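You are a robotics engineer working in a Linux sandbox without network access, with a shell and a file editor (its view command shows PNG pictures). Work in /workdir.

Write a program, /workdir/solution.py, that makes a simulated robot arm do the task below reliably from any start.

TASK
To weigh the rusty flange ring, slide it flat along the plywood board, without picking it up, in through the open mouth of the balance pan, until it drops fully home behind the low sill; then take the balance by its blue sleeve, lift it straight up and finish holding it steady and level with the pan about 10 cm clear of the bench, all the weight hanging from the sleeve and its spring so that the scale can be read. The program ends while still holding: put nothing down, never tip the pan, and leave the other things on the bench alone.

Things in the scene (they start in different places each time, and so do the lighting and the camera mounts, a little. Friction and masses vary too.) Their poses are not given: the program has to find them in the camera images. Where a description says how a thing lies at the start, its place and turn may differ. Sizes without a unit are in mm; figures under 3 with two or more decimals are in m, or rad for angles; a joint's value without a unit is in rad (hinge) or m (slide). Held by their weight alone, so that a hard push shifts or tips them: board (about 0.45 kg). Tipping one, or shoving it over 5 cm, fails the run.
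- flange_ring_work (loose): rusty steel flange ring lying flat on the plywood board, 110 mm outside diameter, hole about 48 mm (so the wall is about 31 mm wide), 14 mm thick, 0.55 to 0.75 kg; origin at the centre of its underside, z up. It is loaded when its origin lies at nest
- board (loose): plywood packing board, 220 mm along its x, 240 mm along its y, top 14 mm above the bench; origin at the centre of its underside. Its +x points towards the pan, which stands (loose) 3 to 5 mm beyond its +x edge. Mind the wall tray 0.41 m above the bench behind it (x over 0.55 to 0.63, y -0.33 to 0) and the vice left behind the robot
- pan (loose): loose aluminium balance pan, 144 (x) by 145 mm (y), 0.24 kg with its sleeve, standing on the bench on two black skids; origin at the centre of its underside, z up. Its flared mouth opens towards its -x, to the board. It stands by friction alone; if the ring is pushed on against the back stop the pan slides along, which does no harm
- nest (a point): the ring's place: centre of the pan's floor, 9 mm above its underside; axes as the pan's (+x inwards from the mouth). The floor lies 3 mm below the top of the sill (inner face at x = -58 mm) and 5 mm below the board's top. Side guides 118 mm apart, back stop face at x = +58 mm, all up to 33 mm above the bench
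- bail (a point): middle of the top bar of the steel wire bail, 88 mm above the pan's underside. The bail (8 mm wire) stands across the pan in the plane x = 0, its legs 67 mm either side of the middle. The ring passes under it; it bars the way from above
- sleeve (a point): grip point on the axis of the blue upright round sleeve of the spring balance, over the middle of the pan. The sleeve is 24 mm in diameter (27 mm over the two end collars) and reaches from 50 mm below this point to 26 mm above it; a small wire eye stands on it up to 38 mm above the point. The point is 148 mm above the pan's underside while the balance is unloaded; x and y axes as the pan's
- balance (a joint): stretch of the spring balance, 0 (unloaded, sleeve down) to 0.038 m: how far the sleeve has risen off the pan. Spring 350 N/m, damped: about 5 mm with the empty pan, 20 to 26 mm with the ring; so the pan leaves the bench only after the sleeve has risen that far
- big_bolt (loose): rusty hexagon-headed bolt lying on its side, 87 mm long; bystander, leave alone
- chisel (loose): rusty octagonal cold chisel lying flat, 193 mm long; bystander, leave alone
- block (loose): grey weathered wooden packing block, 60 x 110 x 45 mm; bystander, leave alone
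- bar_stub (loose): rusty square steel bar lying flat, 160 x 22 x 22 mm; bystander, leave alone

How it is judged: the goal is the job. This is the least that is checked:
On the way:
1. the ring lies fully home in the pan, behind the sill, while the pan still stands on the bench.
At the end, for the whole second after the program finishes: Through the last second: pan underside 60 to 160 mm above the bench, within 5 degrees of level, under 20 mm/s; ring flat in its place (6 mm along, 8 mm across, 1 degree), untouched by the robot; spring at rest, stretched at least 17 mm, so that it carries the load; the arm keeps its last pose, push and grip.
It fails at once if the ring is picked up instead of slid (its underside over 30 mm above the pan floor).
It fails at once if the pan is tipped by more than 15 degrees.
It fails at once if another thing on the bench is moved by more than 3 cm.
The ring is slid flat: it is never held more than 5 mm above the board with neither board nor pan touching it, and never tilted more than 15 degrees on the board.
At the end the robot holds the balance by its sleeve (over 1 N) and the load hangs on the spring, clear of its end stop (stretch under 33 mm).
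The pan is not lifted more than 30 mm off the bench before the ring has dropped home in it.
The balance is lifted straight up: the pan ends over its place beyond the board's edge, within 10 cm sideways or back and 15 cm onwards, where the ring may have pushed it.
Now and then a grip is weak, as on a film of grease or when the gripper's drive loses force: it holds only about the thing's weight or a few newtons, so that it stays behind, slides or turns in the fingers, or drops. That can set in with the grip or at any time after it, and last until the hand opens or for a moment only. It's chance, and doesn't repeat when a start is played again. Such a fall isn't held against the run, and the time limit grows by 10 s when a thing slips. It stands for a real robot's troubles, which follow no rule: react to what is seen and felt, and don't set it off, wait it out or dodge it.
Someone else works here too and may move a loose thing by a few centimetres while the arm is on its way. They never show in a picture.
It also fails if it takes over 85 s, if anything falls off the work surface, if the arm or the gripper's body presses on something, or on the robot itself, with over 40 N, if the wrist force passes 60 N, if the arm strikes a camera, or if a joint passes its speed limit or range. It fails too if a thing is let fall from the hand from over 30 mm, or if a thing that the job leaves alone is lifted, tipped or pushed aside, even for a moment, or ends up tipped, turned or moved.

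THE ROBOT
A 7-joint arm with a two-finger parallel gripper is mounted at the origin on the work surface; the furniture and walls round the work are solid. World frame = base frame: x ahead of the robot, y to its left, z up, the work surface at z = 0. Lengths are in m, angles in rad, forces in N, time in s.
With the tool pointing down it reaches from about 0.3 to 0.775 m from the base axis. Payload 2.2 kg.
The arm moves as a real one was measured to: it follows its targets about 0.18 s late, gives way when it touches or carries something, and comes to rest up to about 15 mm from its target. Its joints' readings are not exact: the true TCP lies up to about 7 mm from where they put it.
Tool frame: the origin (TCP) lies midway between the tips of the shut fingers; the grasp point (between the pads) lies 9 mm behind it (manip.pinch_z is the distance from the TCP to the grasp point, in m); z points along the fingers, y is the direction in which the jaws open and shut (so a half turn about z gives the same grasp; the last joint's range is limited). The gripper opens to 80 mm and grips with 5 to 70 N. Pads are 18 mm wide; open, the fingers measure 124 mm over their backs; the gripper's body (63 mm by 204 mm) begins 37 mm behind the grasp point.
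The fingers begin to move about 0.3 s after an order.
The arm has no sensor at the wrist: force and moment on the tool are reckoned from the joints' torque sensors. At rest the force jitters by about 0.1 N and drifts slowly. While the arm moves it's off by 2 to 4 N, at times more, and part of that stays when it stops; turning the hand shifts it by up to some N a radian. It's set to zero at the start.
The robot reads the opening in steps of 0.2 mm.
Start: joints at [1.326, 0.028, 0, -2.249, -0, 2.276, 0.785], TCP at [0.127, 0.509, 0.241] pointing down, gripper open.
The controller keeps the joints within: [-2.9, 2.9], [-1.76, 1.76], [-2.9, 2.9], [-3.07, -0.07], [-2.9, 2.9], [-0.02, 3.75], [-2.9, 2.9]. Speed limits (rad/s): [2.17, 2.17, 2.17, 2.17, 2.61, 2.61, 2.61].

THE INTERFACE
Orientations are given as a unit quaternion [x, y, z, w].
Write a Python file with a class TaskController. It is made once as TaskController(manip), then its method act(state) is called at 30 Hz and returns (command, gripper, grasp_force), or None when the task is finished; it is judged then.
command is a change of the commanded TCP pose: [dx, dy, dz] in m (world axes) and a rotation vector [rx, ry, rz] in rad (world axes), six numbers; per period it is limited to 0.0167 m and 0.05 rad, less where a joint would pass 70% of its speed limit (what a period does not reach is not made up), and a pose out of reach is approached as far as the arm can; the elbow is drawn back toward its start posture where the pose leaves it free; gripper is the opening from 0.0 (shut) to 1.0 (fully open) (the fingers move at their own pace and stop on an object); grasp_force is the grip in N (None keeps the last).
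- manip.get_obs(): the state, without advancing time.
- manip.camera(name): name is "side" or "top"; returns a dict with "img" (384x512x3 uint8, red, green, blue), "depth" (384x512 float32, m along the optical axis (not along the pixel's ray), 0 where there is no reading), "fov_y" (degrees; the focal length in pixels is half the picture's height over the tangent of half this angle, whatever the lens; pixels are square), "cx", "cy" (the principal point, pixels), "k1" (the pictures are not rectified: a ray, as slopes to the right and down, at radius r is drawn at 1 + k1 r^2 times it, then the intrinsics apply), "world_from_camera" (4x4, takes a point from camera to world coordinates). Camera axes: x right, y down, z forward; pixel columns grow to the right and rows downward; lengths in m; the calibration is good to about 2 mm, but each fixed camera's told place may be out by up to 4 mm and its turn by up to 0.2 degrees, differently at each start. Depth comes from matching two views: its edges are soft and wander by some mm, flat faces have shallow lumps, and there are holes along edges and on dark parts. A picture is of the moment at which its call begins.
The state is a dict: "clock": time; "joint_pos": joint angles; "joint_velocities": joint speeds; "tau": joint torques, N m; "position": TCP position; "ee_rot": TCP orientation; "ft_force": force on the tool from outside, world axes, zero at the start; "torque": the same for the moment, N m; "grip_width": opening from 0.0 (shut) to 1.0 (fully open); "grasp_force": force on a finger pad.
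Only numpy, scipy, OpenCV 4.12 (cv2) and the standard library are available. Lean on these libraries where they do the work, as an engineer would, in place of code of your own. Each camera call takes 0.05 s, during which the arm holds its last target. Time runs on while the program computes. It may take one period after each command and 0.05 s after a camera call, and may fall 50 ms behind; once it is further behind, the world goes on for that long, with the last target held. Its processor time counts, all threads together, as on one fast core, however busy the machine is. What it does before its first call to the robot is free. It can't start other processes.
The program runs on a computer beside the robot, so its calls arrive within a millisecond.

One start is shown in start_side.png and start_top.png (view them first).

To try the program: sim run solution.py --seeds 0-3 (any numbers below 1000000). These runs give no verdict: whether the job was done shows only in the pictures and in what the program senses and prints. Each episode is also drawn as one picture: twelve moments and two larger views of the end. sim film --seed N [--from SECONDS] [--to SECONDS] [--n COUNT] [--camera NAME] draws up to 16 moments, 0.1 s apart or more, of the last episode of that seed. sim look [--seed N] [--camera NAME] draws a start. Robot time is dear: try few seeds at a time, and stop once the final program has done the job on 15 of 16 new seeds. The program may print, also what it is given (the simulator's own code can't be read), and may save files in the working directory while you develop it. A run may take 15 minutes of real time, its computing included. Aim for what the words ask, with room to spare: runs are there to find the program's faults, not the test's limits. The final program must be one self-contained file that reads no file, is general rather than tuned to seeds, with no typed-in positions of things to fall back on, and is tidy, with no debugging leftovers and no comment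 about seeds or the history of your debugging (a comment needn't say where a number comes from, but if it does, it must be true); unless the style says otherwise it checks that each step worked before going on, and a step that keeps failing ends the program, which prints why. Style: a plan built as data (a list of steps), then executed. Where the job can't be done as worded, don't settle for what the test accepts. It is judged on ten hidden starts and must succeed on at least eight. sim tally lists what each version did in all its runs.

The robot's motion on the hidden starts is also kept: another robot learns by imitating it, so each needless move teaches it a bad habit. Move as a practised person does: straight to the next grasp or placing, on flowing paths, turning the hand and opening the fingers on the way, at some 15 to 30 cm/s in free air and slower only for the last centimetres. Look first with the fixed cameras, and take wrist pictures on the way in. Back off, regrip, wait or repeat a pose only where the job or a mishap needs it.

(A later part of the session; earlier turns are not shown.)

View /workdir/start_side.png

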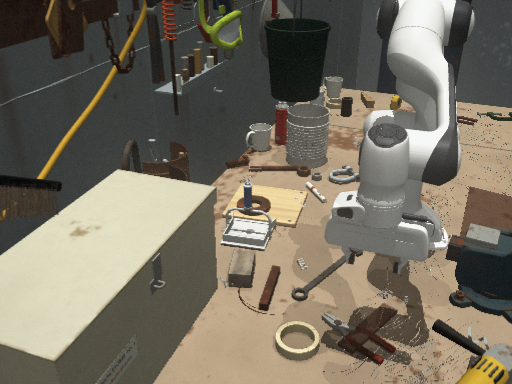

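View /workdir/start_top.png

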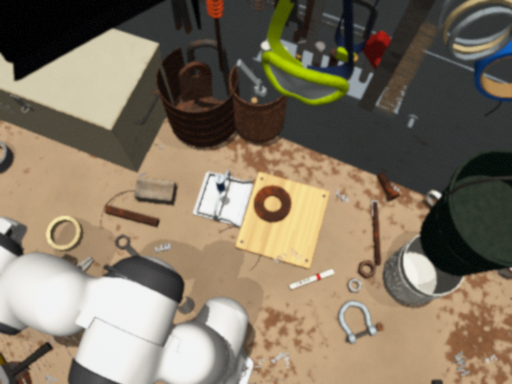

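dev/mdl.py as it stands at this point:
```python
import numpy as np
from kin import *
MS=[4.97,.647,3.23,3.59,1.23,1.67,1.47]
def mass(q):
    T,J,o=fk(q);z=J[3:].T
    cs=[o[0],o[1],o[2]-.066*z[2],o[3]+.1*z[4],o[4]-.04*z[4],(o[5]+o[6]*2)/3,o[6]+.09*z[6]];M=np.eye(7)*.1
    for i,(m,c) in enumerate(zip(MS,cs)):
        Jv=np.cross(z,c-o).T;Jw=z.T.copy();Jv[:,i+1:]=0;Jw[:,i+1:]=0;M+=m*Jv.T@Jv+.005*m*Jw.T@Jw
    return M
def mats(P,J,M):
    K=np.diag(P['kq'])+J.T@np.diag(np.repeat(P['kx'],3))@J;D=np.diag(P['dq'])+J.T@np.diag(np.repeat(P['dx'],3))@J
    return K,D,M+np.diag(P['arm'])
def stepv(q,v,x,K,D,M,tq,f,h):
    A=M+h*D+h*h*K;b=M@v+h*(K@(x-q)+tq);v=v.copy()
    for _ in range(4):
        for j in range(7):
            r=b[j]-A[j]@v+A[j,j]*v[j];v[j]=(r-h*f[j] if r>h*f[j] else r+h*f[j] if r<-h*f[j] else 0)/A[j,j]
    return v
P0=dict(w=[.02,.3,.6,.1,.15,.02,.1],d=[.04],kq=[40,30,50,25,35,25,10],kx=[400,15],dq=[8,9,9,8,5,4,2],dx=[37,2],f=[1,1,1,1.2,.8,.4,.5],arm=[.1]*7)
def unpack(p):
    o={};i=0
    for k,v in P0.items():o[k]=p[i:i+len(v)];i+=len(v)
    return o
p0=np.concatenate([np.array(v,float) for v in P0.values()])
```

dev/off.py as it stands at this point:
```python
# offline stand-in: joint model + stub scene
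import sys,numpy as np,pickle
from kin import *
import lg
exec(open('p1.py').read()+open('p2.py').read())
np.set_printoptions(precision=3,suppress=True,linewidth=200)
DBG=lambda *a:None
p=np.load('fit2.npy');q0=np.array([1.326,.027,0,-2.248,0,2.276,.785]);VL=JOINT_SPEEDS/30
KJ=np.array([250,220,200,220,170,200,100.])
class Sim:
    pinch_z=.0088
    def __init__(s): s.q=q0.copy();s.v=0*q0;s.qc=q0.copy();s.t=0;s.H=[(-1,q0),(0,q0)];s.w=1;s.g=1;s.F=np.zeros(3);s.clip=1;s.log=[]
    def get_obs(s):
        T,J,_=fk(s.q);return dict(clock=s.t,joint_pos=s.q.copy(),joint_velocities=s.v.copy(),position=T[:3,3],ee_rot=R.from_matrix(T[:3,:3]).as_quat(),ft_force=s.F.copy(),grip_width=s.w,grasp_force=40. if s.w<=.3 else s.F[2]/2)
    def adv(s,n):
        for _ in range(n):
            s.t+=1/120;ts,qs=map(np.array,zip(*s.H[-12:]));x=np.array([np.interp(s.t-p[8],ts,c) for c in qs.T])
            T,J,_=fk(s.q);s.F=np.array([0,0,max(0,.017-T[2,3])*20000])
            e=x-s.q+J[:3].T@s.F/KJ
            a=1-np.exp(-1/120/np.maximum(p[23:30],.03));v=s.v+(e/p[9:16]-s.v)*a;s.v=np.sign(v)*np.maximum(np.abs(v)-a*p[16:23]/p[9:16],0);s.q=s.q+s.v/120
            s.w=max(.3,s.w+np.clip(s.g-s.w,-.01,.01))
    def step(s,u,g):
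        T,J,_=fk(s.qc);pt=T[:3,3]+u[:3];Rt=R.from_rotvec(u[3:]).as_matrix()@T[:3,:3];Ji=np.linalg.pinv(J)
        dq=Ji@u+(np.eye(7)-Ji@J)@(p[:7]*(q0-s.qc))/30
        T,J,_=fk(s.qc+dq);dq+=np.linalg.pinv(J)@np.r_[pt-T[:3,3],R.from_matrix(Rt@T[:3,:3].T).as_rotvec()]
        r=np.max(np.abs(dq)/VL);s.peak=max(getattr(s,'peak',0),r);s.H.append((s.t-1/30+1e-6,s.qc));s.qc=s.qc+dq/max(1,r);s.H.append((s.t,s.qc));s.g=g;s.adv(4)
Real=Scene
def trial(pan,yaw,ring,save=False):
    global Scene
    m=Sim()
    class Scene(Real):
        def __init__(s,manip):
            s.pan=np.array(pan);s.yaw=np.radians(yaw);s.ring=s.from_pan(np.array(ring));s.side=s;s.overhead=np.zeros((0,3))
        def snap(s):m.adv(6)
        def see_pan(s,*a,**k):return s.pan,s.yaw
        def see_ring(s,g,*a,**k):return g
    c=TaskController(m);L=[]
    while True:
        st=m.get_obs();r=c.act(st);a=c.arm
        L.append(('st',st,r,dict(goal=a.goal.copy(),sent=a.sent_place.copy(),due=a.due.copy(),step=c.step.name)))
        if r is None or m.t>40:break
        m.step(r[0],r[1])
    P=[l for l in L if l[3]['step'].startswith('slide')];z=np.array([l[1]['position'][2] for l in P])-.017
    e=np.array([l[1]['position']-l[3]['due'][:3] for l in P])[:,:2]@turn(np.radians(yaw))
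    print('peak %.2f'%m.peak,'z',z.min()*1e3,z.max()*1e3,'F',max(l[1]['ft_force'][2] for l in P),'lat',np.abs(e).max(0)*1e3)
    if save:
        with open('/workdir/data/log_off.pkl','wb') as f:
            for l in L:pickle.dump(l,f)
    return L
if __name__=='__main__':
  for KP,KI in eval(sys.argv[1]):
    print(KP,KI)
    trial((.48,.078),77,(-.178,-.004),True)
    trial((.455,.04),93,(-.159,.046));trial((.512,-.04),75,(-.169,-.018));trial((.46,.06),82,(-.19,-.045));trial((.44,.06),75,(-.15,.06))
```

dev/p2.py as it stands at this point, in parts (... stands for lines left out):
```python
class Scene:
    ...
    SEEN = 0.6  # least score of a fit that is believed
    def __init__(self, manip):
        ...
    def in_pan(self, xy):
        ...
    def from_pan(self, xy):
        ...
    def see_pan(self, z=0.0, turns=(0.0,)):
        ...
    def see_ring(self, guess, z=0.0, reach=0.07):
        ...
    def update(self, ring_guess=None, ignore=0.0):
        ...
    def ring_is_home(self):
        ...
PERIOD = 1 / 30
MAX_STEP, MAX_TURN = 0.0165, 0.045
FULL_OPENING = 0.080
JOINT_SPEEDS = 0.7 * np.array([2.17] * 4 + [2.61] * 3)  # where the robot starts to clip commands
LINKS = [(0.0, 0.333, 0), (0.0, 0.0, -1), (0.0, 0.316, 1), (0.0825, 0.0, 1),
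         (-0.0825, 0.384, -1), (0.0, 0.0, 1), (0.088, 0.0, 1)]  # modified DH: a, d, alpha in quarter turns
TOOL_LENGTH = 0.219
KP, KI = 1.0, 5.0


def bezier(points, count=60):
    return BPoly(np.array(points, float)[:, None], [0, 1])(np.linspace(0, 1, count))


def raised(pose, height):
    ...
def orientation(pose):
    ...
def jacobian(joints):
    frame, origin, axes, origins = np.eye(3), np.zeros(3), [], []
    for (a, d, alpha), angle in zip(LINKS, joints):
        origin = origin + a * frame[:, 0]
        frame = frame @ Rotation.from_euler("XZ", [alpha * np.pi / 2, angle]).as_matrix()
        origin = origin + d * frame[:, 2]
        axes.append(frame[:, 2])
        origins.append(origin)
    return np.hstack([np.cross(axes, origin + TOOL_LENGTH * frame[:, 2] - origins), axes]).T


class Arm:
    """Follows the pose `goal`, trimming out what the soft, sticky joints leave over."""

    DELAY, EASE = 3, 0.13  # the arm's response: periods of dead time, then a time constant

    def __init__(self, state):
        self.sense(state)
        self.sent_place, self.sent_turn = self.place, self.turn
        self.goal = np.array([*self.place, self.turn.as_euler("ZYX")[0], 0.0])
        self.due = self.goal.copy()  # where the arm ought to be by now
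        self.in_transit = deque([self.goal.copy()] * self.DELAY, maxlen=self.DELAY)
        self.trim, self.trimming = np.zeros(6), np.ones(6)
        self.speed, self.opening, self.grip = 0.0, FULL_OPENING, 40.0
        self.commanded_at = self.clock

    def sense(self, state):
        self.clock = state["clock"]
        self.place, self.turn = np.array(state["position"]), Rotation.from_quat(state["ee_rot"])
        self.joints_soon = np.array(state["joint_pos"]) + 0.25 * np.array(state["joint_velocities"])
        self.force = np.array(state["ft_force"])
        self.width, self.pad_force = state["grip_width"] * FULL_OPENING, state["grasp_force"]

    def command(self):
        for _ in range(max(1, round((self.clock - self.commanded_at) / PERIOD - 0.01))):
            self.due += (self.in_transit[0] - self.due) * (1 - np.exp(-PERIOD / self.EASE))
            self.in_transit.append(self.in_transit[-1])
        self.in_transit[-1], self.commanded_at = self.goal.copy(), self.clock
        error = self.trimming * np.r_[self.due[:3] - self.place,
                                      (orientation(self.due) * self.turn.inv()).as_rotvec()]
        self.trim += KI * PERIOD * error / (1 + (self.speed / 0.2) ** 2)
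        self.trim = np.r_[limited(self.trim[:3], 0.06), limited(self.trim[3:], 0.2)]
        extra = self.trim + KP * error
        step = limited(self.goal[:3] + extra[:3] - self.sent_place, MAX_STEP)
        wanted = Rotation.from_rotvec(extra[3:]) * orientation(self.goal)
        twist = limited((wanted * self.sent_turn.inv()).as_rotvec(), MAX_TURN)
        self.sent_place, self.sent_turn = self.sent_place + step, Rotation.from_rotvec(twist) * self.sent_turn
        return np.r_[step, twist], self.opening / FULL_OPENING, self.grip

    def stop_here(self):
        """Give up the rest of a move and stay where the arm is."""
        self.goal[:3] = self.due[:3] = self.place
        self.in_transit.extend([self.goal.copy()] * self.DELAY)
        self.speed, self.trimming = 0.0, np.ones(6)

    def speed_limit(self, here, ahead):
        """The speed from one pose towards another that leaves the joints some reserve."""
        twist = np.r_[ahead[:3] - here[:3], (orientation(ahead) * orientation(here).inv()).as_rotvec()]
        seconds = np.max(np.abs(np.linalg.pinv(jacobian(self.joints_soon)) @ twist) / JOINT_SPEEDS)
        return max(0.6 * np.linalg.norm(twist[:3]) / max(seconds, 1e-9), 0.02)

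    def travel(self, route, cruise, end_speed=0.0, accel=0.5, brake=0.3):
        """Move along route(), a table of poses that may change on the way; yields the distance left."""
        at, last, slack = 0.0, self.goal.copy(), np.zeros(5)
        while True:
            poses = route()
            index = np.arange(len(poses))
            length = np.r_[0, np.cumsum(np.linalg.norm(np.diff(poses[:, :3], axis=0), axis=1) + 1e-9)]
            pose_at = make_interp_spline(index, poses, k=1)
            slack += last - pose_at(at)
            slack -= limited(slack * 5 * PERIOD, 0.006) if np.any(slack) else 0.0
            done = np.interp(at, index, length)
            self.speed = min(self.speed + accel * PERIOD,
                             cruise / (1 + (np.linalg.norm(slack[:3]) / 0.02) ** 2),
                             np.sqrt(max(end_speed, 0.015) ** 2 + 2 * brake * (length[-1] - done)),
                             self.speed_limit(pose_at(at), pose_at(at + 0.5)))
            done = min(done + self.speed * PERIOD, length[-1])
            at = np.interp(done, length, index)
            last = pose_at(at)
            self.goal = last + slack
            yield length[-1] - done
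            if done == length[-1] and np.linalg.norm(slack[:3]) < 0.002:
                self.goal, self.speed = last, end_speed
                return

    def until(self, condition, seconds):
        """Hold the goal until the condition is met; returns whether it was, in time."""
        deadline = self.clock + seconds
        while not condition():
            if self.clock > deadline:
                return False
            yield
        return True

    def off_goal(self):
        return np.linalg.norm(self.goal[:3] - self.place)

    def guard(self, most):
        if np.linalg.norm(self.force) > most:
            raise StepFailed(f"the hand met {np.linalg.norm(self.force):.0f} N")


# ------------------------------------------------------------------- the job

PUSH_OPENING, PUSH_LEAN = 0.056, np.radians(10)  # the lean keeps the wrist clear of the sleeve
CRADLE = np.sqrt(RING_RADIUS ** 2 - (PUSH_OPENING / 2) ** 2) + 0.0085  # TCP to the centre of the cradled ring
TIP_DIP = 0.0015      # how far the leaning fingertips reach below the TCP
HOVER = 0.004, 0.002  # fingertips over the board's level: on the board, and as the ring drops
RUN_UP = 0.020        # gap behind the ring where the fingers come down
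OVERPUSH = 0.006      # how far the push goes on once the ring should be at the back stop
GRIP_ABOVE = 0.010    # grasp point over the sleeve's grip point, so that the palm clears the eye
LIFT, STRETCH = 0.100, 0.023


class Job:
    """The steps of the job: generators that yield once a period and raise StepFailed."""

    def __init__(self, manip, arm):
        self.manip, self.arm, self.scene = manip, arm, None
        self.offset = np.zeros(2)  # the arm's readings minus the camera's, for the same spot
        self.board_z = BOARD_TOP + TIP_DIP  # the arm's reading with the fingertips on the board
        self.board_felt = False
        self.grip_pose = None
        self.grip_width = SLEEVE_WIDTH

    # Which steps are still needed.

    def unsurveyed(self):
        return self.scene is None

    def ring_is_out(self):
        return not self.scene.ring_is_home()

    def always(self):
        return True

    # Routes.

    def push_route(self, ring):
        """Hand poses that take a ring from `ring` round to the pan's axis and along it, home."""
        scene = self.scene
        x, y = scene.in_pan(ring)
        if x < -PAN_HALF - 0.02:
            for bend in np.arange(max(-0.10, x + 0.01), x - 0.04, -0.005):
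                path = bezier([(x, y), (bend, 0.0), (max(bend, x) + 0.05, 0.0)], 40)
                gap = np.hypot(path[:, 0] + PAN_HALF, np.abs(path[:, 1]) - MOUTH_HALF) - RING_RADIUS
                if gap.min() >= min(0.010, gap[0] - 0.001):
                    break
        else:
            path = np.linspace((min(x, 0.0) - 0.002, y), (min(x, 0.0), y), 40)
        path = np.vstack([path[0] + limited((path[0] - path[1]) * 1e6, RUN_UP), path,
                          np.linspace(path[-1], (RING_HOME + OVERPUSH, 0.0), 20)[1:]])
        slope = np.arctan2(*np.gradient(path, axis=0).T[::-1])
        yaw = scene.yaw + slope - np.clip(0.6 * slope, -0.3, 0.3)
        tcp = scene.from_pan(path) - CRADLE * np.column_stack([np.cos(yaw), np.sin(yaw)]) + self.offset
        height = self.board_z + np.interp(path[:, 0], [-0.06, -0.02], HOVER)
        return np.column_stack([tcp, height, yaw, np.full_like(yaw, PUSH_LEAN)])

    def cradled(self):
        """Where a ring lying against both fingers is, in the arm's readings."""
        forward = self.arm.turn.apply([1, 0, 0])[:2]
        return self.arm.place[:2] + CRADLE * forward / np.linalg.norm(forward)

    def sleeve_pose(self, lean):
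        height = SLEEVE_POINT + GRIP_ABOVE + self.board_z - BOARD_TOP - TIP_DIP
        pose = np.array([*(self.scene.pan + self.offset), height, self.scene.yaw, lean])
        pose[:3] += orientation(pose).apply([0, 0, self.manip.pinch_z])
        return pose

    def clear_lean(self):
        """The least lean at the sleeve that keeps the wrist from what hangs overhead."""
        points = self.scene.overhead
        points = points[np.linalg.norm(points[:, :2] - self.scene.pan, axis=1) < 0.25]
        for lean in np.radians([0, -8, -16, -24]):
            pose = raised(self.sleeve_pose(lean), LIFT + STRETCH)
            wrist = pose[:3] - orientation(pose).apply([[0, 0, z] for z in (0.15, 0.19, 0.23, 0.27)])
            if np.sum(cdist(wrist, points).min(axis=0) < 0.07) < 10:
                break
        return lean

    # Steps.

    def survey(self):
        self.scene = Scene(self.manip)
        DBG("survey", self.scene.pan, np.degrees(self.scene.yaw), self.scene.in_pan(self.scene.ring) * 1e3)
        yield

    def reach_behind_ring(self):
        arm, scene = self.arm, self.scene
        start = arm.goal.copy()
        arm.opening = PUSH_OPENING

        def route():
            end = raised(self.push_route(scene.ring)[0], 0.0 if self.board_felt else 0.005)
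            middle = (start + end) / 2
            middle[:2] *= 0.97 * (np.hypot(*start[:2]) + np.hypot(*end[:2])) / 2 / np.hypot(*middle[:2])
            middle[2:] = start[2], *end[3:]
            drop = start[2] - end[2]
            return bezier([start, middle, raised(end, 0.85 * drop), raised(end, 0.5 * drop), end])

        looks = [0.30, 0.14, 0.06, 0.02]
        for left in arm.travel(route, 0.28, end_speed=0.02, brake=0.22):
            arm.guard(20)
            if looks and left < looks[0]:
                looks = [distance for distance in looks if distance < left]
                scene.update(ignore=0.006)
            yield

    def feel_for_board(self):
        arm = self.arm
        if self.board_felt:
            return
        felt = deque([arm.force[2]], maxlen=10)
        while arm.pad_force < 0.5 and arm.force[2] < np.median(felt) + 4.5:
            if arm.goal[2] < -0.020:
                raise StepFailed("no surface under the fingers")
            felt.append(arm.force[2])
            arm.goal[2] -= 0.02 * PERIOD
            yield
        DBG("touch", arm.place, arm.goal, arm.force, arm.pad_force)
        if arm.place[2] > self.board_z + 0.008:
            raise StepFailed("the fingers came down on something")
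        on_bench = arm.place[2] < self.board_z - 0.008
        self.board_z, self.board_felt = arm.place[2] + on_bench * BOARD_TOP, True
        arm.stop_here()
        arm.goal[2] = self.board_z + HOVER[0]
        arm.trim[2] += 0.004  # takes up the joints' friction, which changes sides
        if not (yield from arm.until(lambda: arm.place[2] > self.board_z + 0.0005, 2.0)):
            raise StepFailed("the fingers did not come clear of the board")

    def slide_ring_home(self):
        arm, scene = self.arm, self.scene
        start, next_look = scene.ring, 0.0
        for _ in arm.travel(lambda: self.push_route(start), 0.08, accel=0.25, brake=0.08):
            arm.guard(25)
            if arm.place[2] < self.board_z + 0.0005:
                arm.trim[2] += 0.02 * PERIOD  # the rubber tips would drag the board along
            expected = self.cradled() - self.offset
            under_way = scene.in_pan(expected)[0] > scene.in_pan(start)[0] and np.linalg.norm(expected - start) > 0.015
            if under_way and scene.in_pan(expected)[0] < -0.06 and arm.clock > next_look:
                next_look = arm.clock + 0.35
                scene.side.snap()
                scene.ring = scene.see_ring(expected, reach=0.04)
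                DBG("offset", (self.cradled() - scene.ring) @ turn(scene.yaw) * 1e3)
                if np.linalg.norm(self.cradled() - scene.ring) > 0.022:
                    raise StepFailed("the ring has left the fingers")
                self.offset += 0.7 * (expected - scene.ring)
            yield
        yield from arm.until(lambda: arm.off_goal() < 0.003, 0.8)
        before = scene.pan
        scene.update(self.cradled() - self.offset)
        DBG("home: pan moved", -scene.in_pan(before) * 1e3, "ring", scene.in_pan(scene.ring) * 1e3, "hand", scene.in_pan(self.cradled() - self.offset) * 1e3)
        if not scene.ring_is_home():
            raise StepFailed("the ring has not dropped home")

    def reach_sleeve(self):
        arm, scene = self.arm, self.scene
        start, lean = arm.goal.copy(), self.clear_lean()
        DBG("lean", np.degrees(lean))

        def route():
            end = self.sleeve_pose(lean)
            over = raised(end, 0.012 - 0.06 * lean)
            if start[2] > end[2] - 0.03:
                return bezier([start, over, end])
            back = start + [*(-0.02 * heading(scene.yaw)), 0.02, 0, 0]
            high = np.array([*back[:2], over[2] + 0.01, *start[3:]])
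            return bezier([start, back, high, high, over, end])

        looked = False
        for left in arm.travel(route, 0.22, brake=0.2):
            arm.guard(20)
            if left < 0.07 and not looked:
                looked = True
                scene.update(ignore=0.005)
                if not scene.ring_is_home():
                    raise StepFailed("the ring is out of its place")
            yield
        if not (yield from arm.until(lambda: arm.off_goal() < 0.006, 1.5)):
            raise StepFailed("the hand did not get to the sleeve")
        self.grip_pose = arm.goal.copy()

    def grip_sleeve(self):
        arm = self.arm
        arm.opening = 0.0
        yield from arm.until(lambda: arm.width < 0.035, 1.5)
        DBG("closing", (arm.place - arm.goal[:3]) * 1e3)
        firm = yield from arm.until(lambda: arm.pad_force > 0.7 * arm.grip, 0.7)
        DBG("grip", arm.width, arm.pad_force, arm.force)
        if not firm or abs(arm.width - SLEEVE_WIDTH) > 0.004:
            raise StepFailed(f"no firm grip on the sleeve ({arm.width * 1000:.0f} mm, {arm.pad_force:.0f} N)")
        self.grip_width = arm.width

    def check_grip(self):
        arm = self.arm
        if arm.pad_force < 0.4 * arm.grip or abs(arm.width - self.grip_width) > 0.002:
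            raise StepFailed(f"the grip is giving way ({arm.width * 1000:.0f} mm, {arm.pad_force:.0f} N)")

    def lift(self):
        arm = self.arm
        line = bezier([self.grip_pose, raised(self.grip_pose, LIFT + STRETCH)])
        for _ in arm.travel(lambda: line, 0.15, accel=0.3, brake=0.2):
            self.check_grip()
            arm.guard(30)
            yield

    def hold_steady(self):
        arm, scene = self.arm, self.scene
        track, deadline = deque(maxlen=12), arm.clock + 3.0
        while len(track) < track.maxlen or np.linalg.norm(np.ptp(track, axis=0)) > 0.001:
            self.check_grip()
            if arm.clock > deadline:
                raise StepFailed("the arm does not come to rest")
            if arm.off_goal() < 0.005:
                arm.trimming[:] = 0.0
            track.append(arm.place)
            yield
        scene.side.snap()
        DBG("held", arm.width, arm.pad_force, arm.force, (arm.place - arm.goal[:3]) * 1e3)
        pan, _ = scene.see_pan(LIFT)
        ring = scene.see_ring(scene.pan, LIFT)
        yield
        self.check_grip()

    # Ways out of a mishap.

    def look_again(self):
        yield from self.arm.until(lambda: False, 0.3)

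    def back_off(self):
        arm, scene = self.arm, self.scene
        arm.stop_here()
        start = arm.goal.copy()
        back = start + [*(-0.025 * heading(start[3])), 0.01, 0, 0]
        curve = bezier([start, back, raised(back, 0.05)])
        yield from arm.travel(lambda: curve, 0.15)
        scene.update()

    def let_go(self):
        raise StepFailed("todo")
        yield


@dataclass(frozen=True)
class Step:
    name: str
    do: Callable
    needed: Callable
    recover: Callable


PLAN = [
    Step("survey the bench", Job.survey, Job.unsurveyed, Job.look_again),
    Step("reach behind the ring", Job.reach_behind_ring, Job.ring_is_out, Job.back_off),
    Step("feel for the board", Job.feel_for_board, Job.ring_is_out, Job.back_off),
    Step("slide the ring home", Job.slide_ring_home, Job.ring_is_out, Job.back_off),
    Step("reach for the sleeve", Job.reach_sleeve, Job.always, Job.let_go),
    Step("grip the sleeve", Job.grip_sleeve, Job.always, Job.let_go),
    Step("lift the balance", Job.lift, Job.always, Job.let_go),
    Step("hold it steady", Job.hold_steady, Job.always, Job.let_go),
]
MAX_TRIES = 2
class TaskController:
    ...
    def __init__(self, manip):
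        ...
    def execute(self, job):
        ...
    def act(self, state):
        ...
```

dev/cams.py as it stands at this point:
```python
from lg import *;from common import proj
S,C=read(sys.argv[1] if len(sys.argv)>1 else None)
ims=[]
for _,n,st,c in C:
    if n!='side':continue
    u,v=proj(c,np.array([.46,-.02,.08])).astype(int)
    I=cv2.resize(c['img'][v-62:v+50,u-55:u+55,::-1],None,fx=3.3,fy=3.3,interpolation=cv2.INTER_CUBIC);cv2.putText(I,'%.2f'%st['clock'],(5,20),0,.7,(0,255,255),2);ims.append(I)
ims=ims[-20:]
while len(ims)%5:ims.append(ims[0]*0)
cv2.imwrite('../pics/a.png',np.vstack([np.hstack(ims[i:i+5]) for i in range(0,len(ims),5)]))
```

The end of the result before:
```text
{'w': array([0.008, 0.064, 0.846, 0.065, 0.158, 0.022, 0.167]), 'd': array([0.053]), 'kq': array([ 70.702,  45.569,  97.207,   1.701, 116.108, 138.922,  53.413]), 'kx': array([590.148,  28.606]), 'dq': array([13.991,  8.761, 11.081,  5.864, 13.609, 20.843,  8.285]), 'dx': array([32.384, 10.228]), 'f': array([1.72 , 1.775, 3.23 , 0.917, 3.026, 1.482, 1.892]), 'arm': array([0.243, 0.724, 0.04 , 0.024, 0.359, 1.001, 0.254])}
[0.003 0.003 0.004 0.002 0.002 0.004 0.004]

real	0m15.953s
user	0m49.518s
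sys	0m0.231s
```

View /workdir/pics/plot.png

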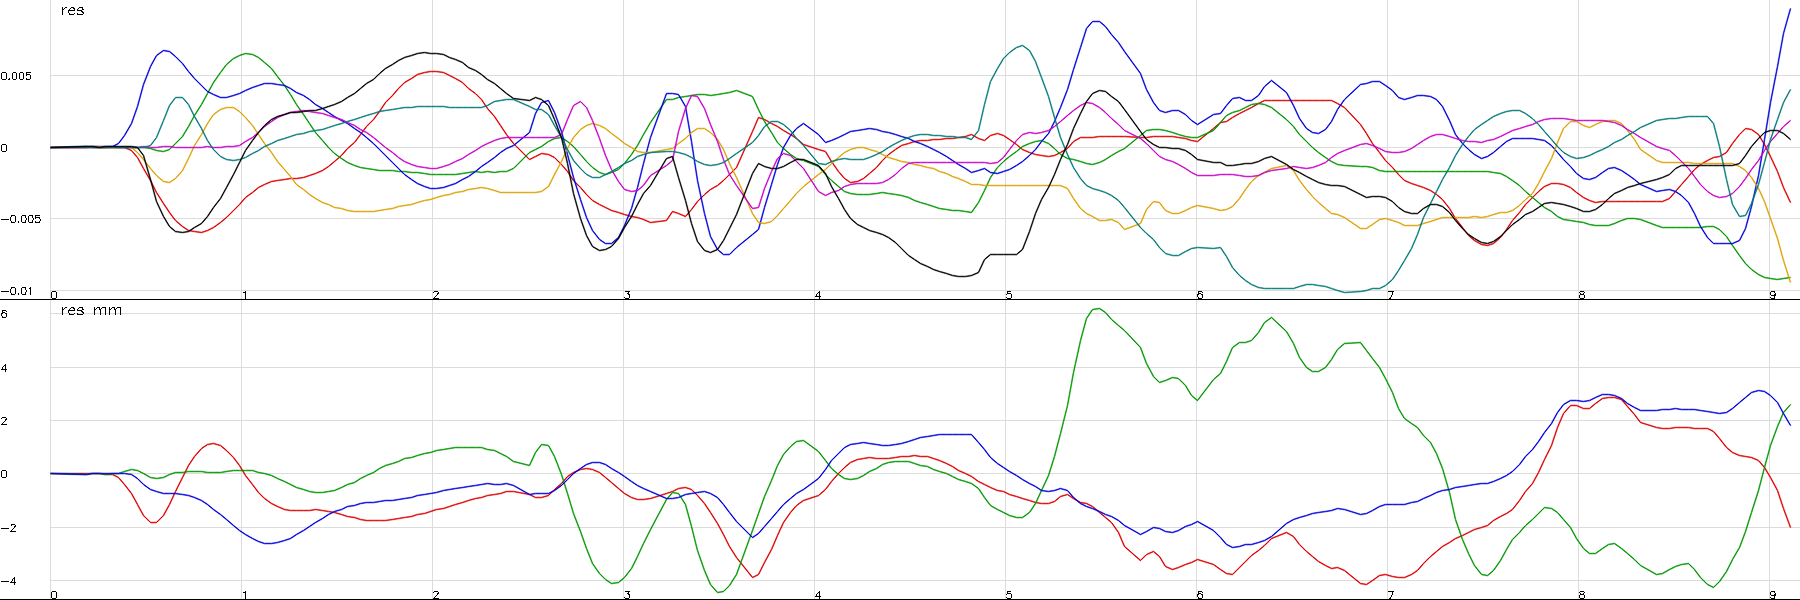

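```bash
cd /workdir/dev; python3 - <<'E'
import re
s=open('off.py').read()
s=s.replace("p=np.load('fit2.npy');","import mdl\nP_=mdl.unpack(np.load('fit3.npy'));p=np.r_[P_['w'],0,P_['d']];")
i=s.index("            e=x-s.q+");j=s.index("            s.w=max")
s=s[:i]+"            s.v=mdl.stepv(s.q,s.v,x,*mdl.mats(P_,J,mdl.mass(s.q)),J[:3].T@(s.F+[0,0,-9*np.clip((T[2,3]-.155)/.023,0,1)*(s.w<=.3)]),P_['f'],1/120);s.q=s.q+s.v/120\n"+s[j:]
open('off.py','w').write(s)
E
for g in "(.5,3)" "(1.5,7)" "(2,7)" "(1,5)"; do OMP_NUM_THREADS=1 python3 off.py "[$g]" | grep -v hangs > /tmp/o"$g" & done; wait; cat /tmp/o\(*; OMP_NUM_THREADS=1 python3 off.py "[(1.5,7)]" >/dev/null; python3 lg.py off
```

View /workdir/pics/plot.png

```text
0.5 3
peak 0.79 z 0.5749625938743924 6.345995013694802 F 0 lat [3.547 5.296]
peak 0.87 z -0.24653902920383775 7.583484739929133 F 4.7053338441851995 lat [4.366 4.684]
peak 0.71 z -0.06554752404845654 4.227270433286565 F 1.8443698225842353 lat [2.041 6.568]
peak 0.72 z -0.16574540003343186 5.003233323348496 F 3.7435408278665983 lat [2.213 6.475]
peak 1.57 z -0.1214782217240501 8.408554550883338 F 2.692341425486744 lat [2.698 3.279]
1 5
peak 0.78 z 0.059645908257036084 5.551639521488058 F 1.1348184279394435 lat [3.406 4.186]
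peak 0.86 z -0.286345947242847 7.470782519203426 F 5.955026753183546 lat [4.286 3.686]
peak 0.72 z 0.21499846861079697 3.8191937232038704 F 0 lat [1.58  4.736]
peak 0.69 z 0.16875776482584703 4.312455194763435 F 0 lat [1.569 4.579]
peak 1.56 z 0.23065714842236684 7.681858886221818 F 0 lat [2.379 2.461]
1.5 7
peak 0.78 z 0.027573261963301232 5.255015053810444 F 1.953105331680416 lat [2.739 3.15 ]
peak 0.90 z -0.2617273480471499 6.859426520359049 F 4.947329365567466 lat [4.062 3.71 ]
peak 0.78 z 0.8079467453660644 3.9842444526533156 F 0 lat [1.542 3.294]
peak 0.75 z 0.15795198106309527 4.065421214253226 F 0 lat [1.891 3.542]
peak 1.55 z -0.06346656557730534 6.501975132609291 F 2.507944083115221 lat [2.574 2.404]
2 7
peak 0.87 z 0.4703084117005235 5.300038502821666 F 0 lat [2.895 2.942]
peak 0.99 z -0.06974907923761042 6.7327551208099665 F 1.3990538458799606 lat [4.026 3.484]
peak 0.84 z 0.5150571209762006 4.044521907937651 F 0 lat [1.962 3.275]
peak 0.82 z 0.6240432294097736 4.201521835898101 F 0 lat [1.877 3.218]
peak 1.53 z 0.3968460114335687 6.519188360200142 F 0 lat [2.805 2.375]
```

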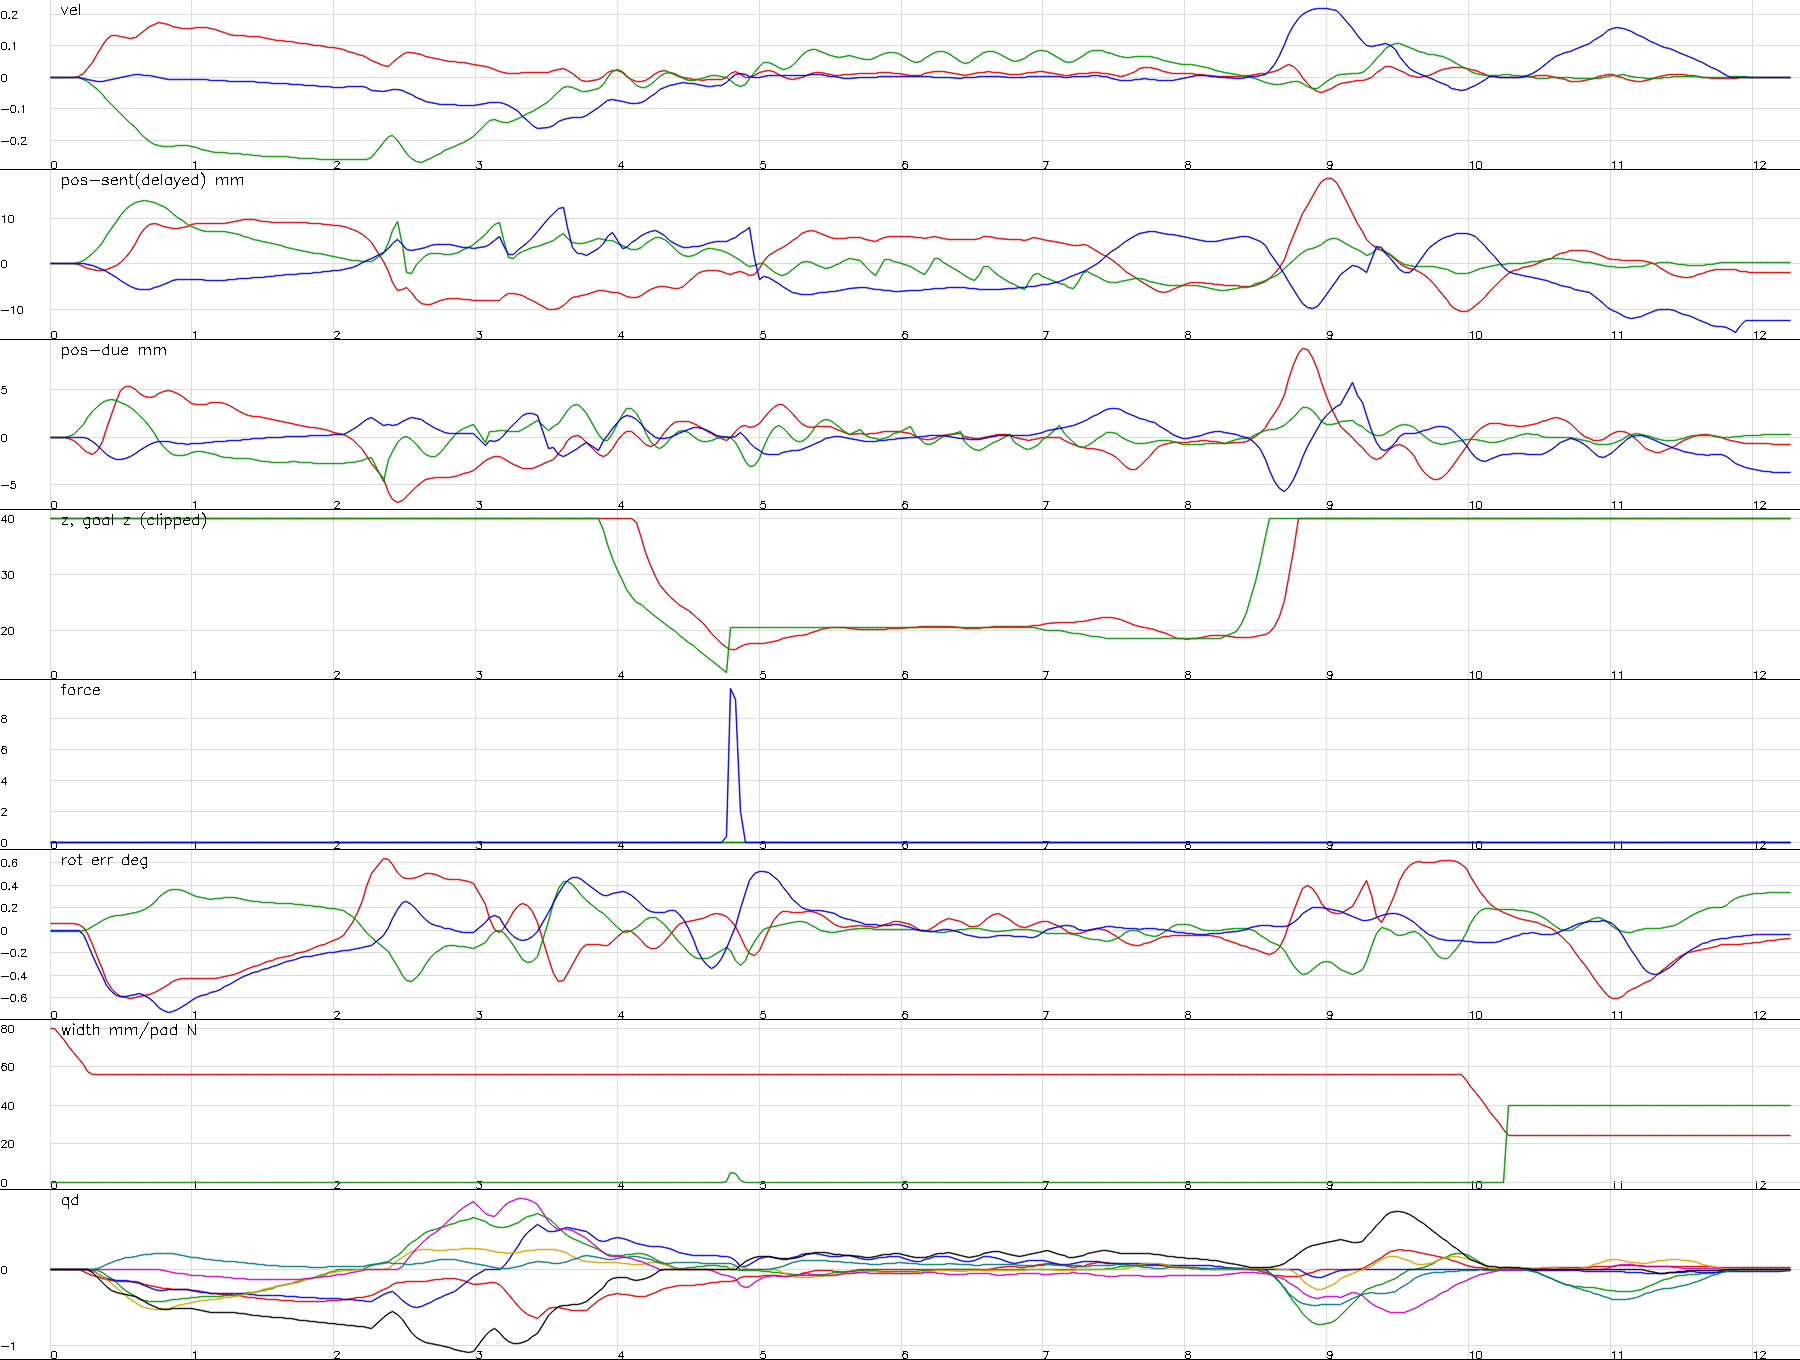

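```bash
cd /workdir/dev; python3 - <<'E'
s=open('p2.py').read()
def rep(a,b):
    global s
    assert a in s,a
    s=s.replace(a,b)
rep("KP, KI = 1.0, 5.0\n","")
rep('''then a time constant
''','''then a time constant
    GAINS = np.array([0.8, 0.8, 1.2, 0.6, 0.6, 0.6])  # on the errors of place and turn; height matters most
''')
rep('''error = self.trimming * np.r_[self.due[:3] - self.place,
                                      (orientation(self.due) * self.turn.inv()).as_rotvec()]''','''if self.trimming:
            self.nudge = self.GAINS * np.r_[self.due[:3] - self.place,
                                            (orientation(self.due) * self.turn.inv()).as_rotvec()]''')
rep('''        self.trim += KI * PERIOD * error / (1 + (self.speed / 0.2) ** 2)
        self.trim = np.r_[limited(self.trim[:3], 0.06), limited(self.trim[3:], 0.2)]
        extra = self.trim + KP * error
''','''            self.trim += 5.0 * PERIOD * self.nudge / (1 + (self.speed / 0.2) ** 2)
            self.trim = np.r_[limited(self.trim[:3], 0.06), limited(self.trim[3:], 0.2)]
        extra = self.trim + self.nudge
''')
rep("self.trim, self.trimming = np.zeros(6), np.ones(6)","self.nudge, self.trim, self.trimming = np.zeros(6), np.zeros(6), True")
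rep("0.0, np.ones(6)","0.0, True")
rep("arm.trimming[:] = 0.0","arm.trimming = False")
rep("TIP_DIP = 0.0015      # how far the leaning fingertips reach below the TCP\n","")
rep("CRADLE = np.sqrt(RING_RADIUS ** 2 - (PUSH_OPENING / 2) ** 2) + 0.0085","PAD_HALF = 0.009\nCRADLE = np.sqrt(RING_RADIUS ** 2 - (PUSH_OPENING / 2) ** 2) + PAD_HALF")
rep("HOVER = 0.004, 0.002","HOVER = 0.004, 0.0015")
rep("BOARD_TOP + TIP_DIP  # the arm's reading with the fingertips on the board","BOARD_TOP  # the board's top in the arm's readings")
rep(" - TIP_DIP","")
rep('''        height = self.board_z + np.interp(path[:, 0], [-0.06, -0.02], HOVER)
        return np.column_stack([tcp, height, yaw, np.full_like(yaw, PUSH_LEAN)])''','''        lean = PUSH_LEAN * ramp(path[:, 0], -0.15, -0.03)
        height = self.board_z + PAD_HALF * np.sin(lean) + np.interp(path[:, 0], [-0.10, -0.04], HOVER)
        return np.column_stack([tcp, height, yaw, lean])

    def tip_height(self):
        """Height of the fingertips' lowest edge over the board."""
        return self.arm.place[2] - PAD_HALF * abs(self.arm.turn.apply([1, 0, 0])[2]) - self.board_z''')
rep("if arm.place[2] > self.board_z + 0.008:","if self.tip_height() > 0.008:")
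rep('''        on_bench = arm.place[2] < self.board_z - 0.008
        self.board_z, self.board_felt = arm.place[2] + on_bench * BOARD_TOP, True
''','''        beside_board = self.tip_height() < -0.008
        self.board_z += self.tip_height() + beside_board * BOARD_TOP
        self.board_felt = True
''')
rep("arm.goal[2] = self.board_z + HOVER[0]","arm.goal[2] += HOVER[0] - self.tip_height()")
rep("arm.place[2] > self.board_z + 0.0005","self.tip_height() > 0.0005")
rep("arm.place[2] < self.board_z + 0.0005","self.tip_height() < 0.0003")
i=s.index("    def back_off");j=s.index("@dataclass")
s=s[:i]+'''    def back_off(self):
        arm = self.arm
        arm.stop_here()
        start, back = arm.goal.copy(), np.r_[-0.05 * heading(arm.goal[3]), 0, 0, 0]
        curve = bezier([start, raised(start + 0.3 * back, 0.03), raised(start + back, 0.05)])
        yield from arm.travel(lambda: curve, 0.15)
        self.scene.update()

    def let_go(self):
        """Stand the balance back on the bench, if any of it is still in the fingers, and open them."""
        arm = self.arm
        arm.stop_here()
        line = bezier([arm.goal, self.grip_pose])
        for _ in arm.travel(lambda: line, 0.15, accel=0.6, brake=0.25):
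            if arm.width < 0.002 or arm.force[2] > 7:
                arm.stop_here()
                break
            yield
        arm.opening = FULL_OPENING
        if not (yield from arm.until(lambda: arm.width > 0.045, 2.0)):
            raise StepFailed("the fingers do not open")
        self.scene.update(ignore=0.003)
        if self.ring_is_out():
            yield from self.back_off()


'''+s[j:]
rep("Job.reach_sleeve, Job.always, Job.let_go","Job.reach_sleeve, Job.always, Job.back_off")
open('p2.py','w').write(s)
s=open('off.py').read().replace("  for KP,KI in eval(sys.argv[1]):\n    print(KP,KI)\n","")
open('off.py','w').write(s)
s=open('cams.py').read().replace("v-62:v+50","v-55:v+57").replace("[.46,-.02,.08]","[.46,.02,.07]")
open('cams.py','w').write(s)
E
OMP_NUM_THREADS=1 python3 off.py && cat p1.py p2.py wrap.py > try.py && cd .. && sim run dev/try.py --seeds 0; cd /workdir/dev; python3 lg.py; python3 cams.py
```

View /workdir/pics/plot.png

View /workdir/pics/a.png

```text
12.3 s: the loaded balance hangs steady from its sleeve.
peak 0.86 z 0.10829442913755372 6.027386546742827 F 0.7897627644440353 lat [3.338 4.483]
12.4 s: the loaded balance hangs steady from its sleeve.
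peak 0.90 z 0.05778537332461198 6.761333726488697 F 1.311149975044279 lat [3.176 2.684]
12.7 s: the loaded balance hangs steady from its sleeve.
peak 0.73 z 0.25461014610454746 4.251387465423154 F 0 lat [2.872 5.404]
12.9 s: the loaded balance hangs steady from its sleeve.
peak 0.77 z 0.2063017410452589 5.244006177431829 F 0 lat [3.55  5.252]
13.4 s: the loaded balance hangs steady from its sleeve.
peak 1.38 z 0.08273741895802045 7.690409355164199 F 0 lat [3.678 1.926]
seed 0: ran (14.47 s, 0.05 s of it while the program computed)
  peaks (forces smoothed over 0.04 s; joint_speed as a share of its limit): {'wrist_N': 13.16, 'joint_speed': 0.4}
  printed:
    LOG /workdir/data/log_222591_1514.pkl
      0.00 pan [10.618 10.053] 0.0 0.9092
      0.00 ring [-163.231    5.784] 0.9158
      0.00 survey [0.48  0.078] 76.7212 [-178.205   -3.506]
      2.45 pan [ 0.359 -0.028] 0.0 0.9171
      2.45 ring [-177.842   -3.138] 0.91
      3.07 pan [ 0.306 -0.109] 0.0 0.9106
      3.07 ring [-180.455   -4.845] 0.9026
      3.52 pan [0.405 0.004] 0.0 0.9049
      3.52 ring [-181.702   -2.884] 0.8554
      3.87 pan [ 0.332 -0.132] 0.0 0.9151
      3.87 ring [-180.941   -2.281] 0.8749
      4.88 touch [ 0.428 -0.172  0.017] [ 0.427 -0.171  0.01   1.357  0.   ] [-7.947  2.708 10.402] 5.1774
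      5.85 ring [-162.783   -4.633] 0.8905
      5.85 offset [0.53  0.414]
      6.20 ring [-138.93    -1.259] 0.8716
      6.20 offset [ 3.43  -0.649]
      6.58 ring [-113.442    0.215] 0.8964
      6.58 offset [ 4.568 -0.311]
      6.97 ring [-84.389   1.675] 0.8743
      6.97 offset [ 4.274 -1.6  ]
      8.45 pan [ 7.137 -0.208] 0.0 0.8724
      8.45 ring [-1.239 -0.425] 0.8207
      8.45 home: pan moved [ 7.137 -0.208] ring [-1.239 -0.425] hand [-0.836  0.062]
      8.45 lean 0.0
      9.30 pan [1.457 0.233] 0.0 0.8951
      9.30 ring [1.884 0.583] 0.8401
      10.82 closing [ 3.229  1.146 -0.173]
      10.95 grip 0.023 39.914 [ 0.482  2.782 -0.559]
      13.08 held 0.023 39.8633 [ 0.824  0.674 -9.427] [0.818 1.37  4.605]
      13.08 pan [-2.359 -3.572] 0.0 0.887
      13.08 ring [-1.403 -3.583] 0.8117
    13.2 s: the loaded balance hangs steady from its sleeve.
seed 0 drawn, picture: /workdir/pics/film_9_0.png
1 run
```

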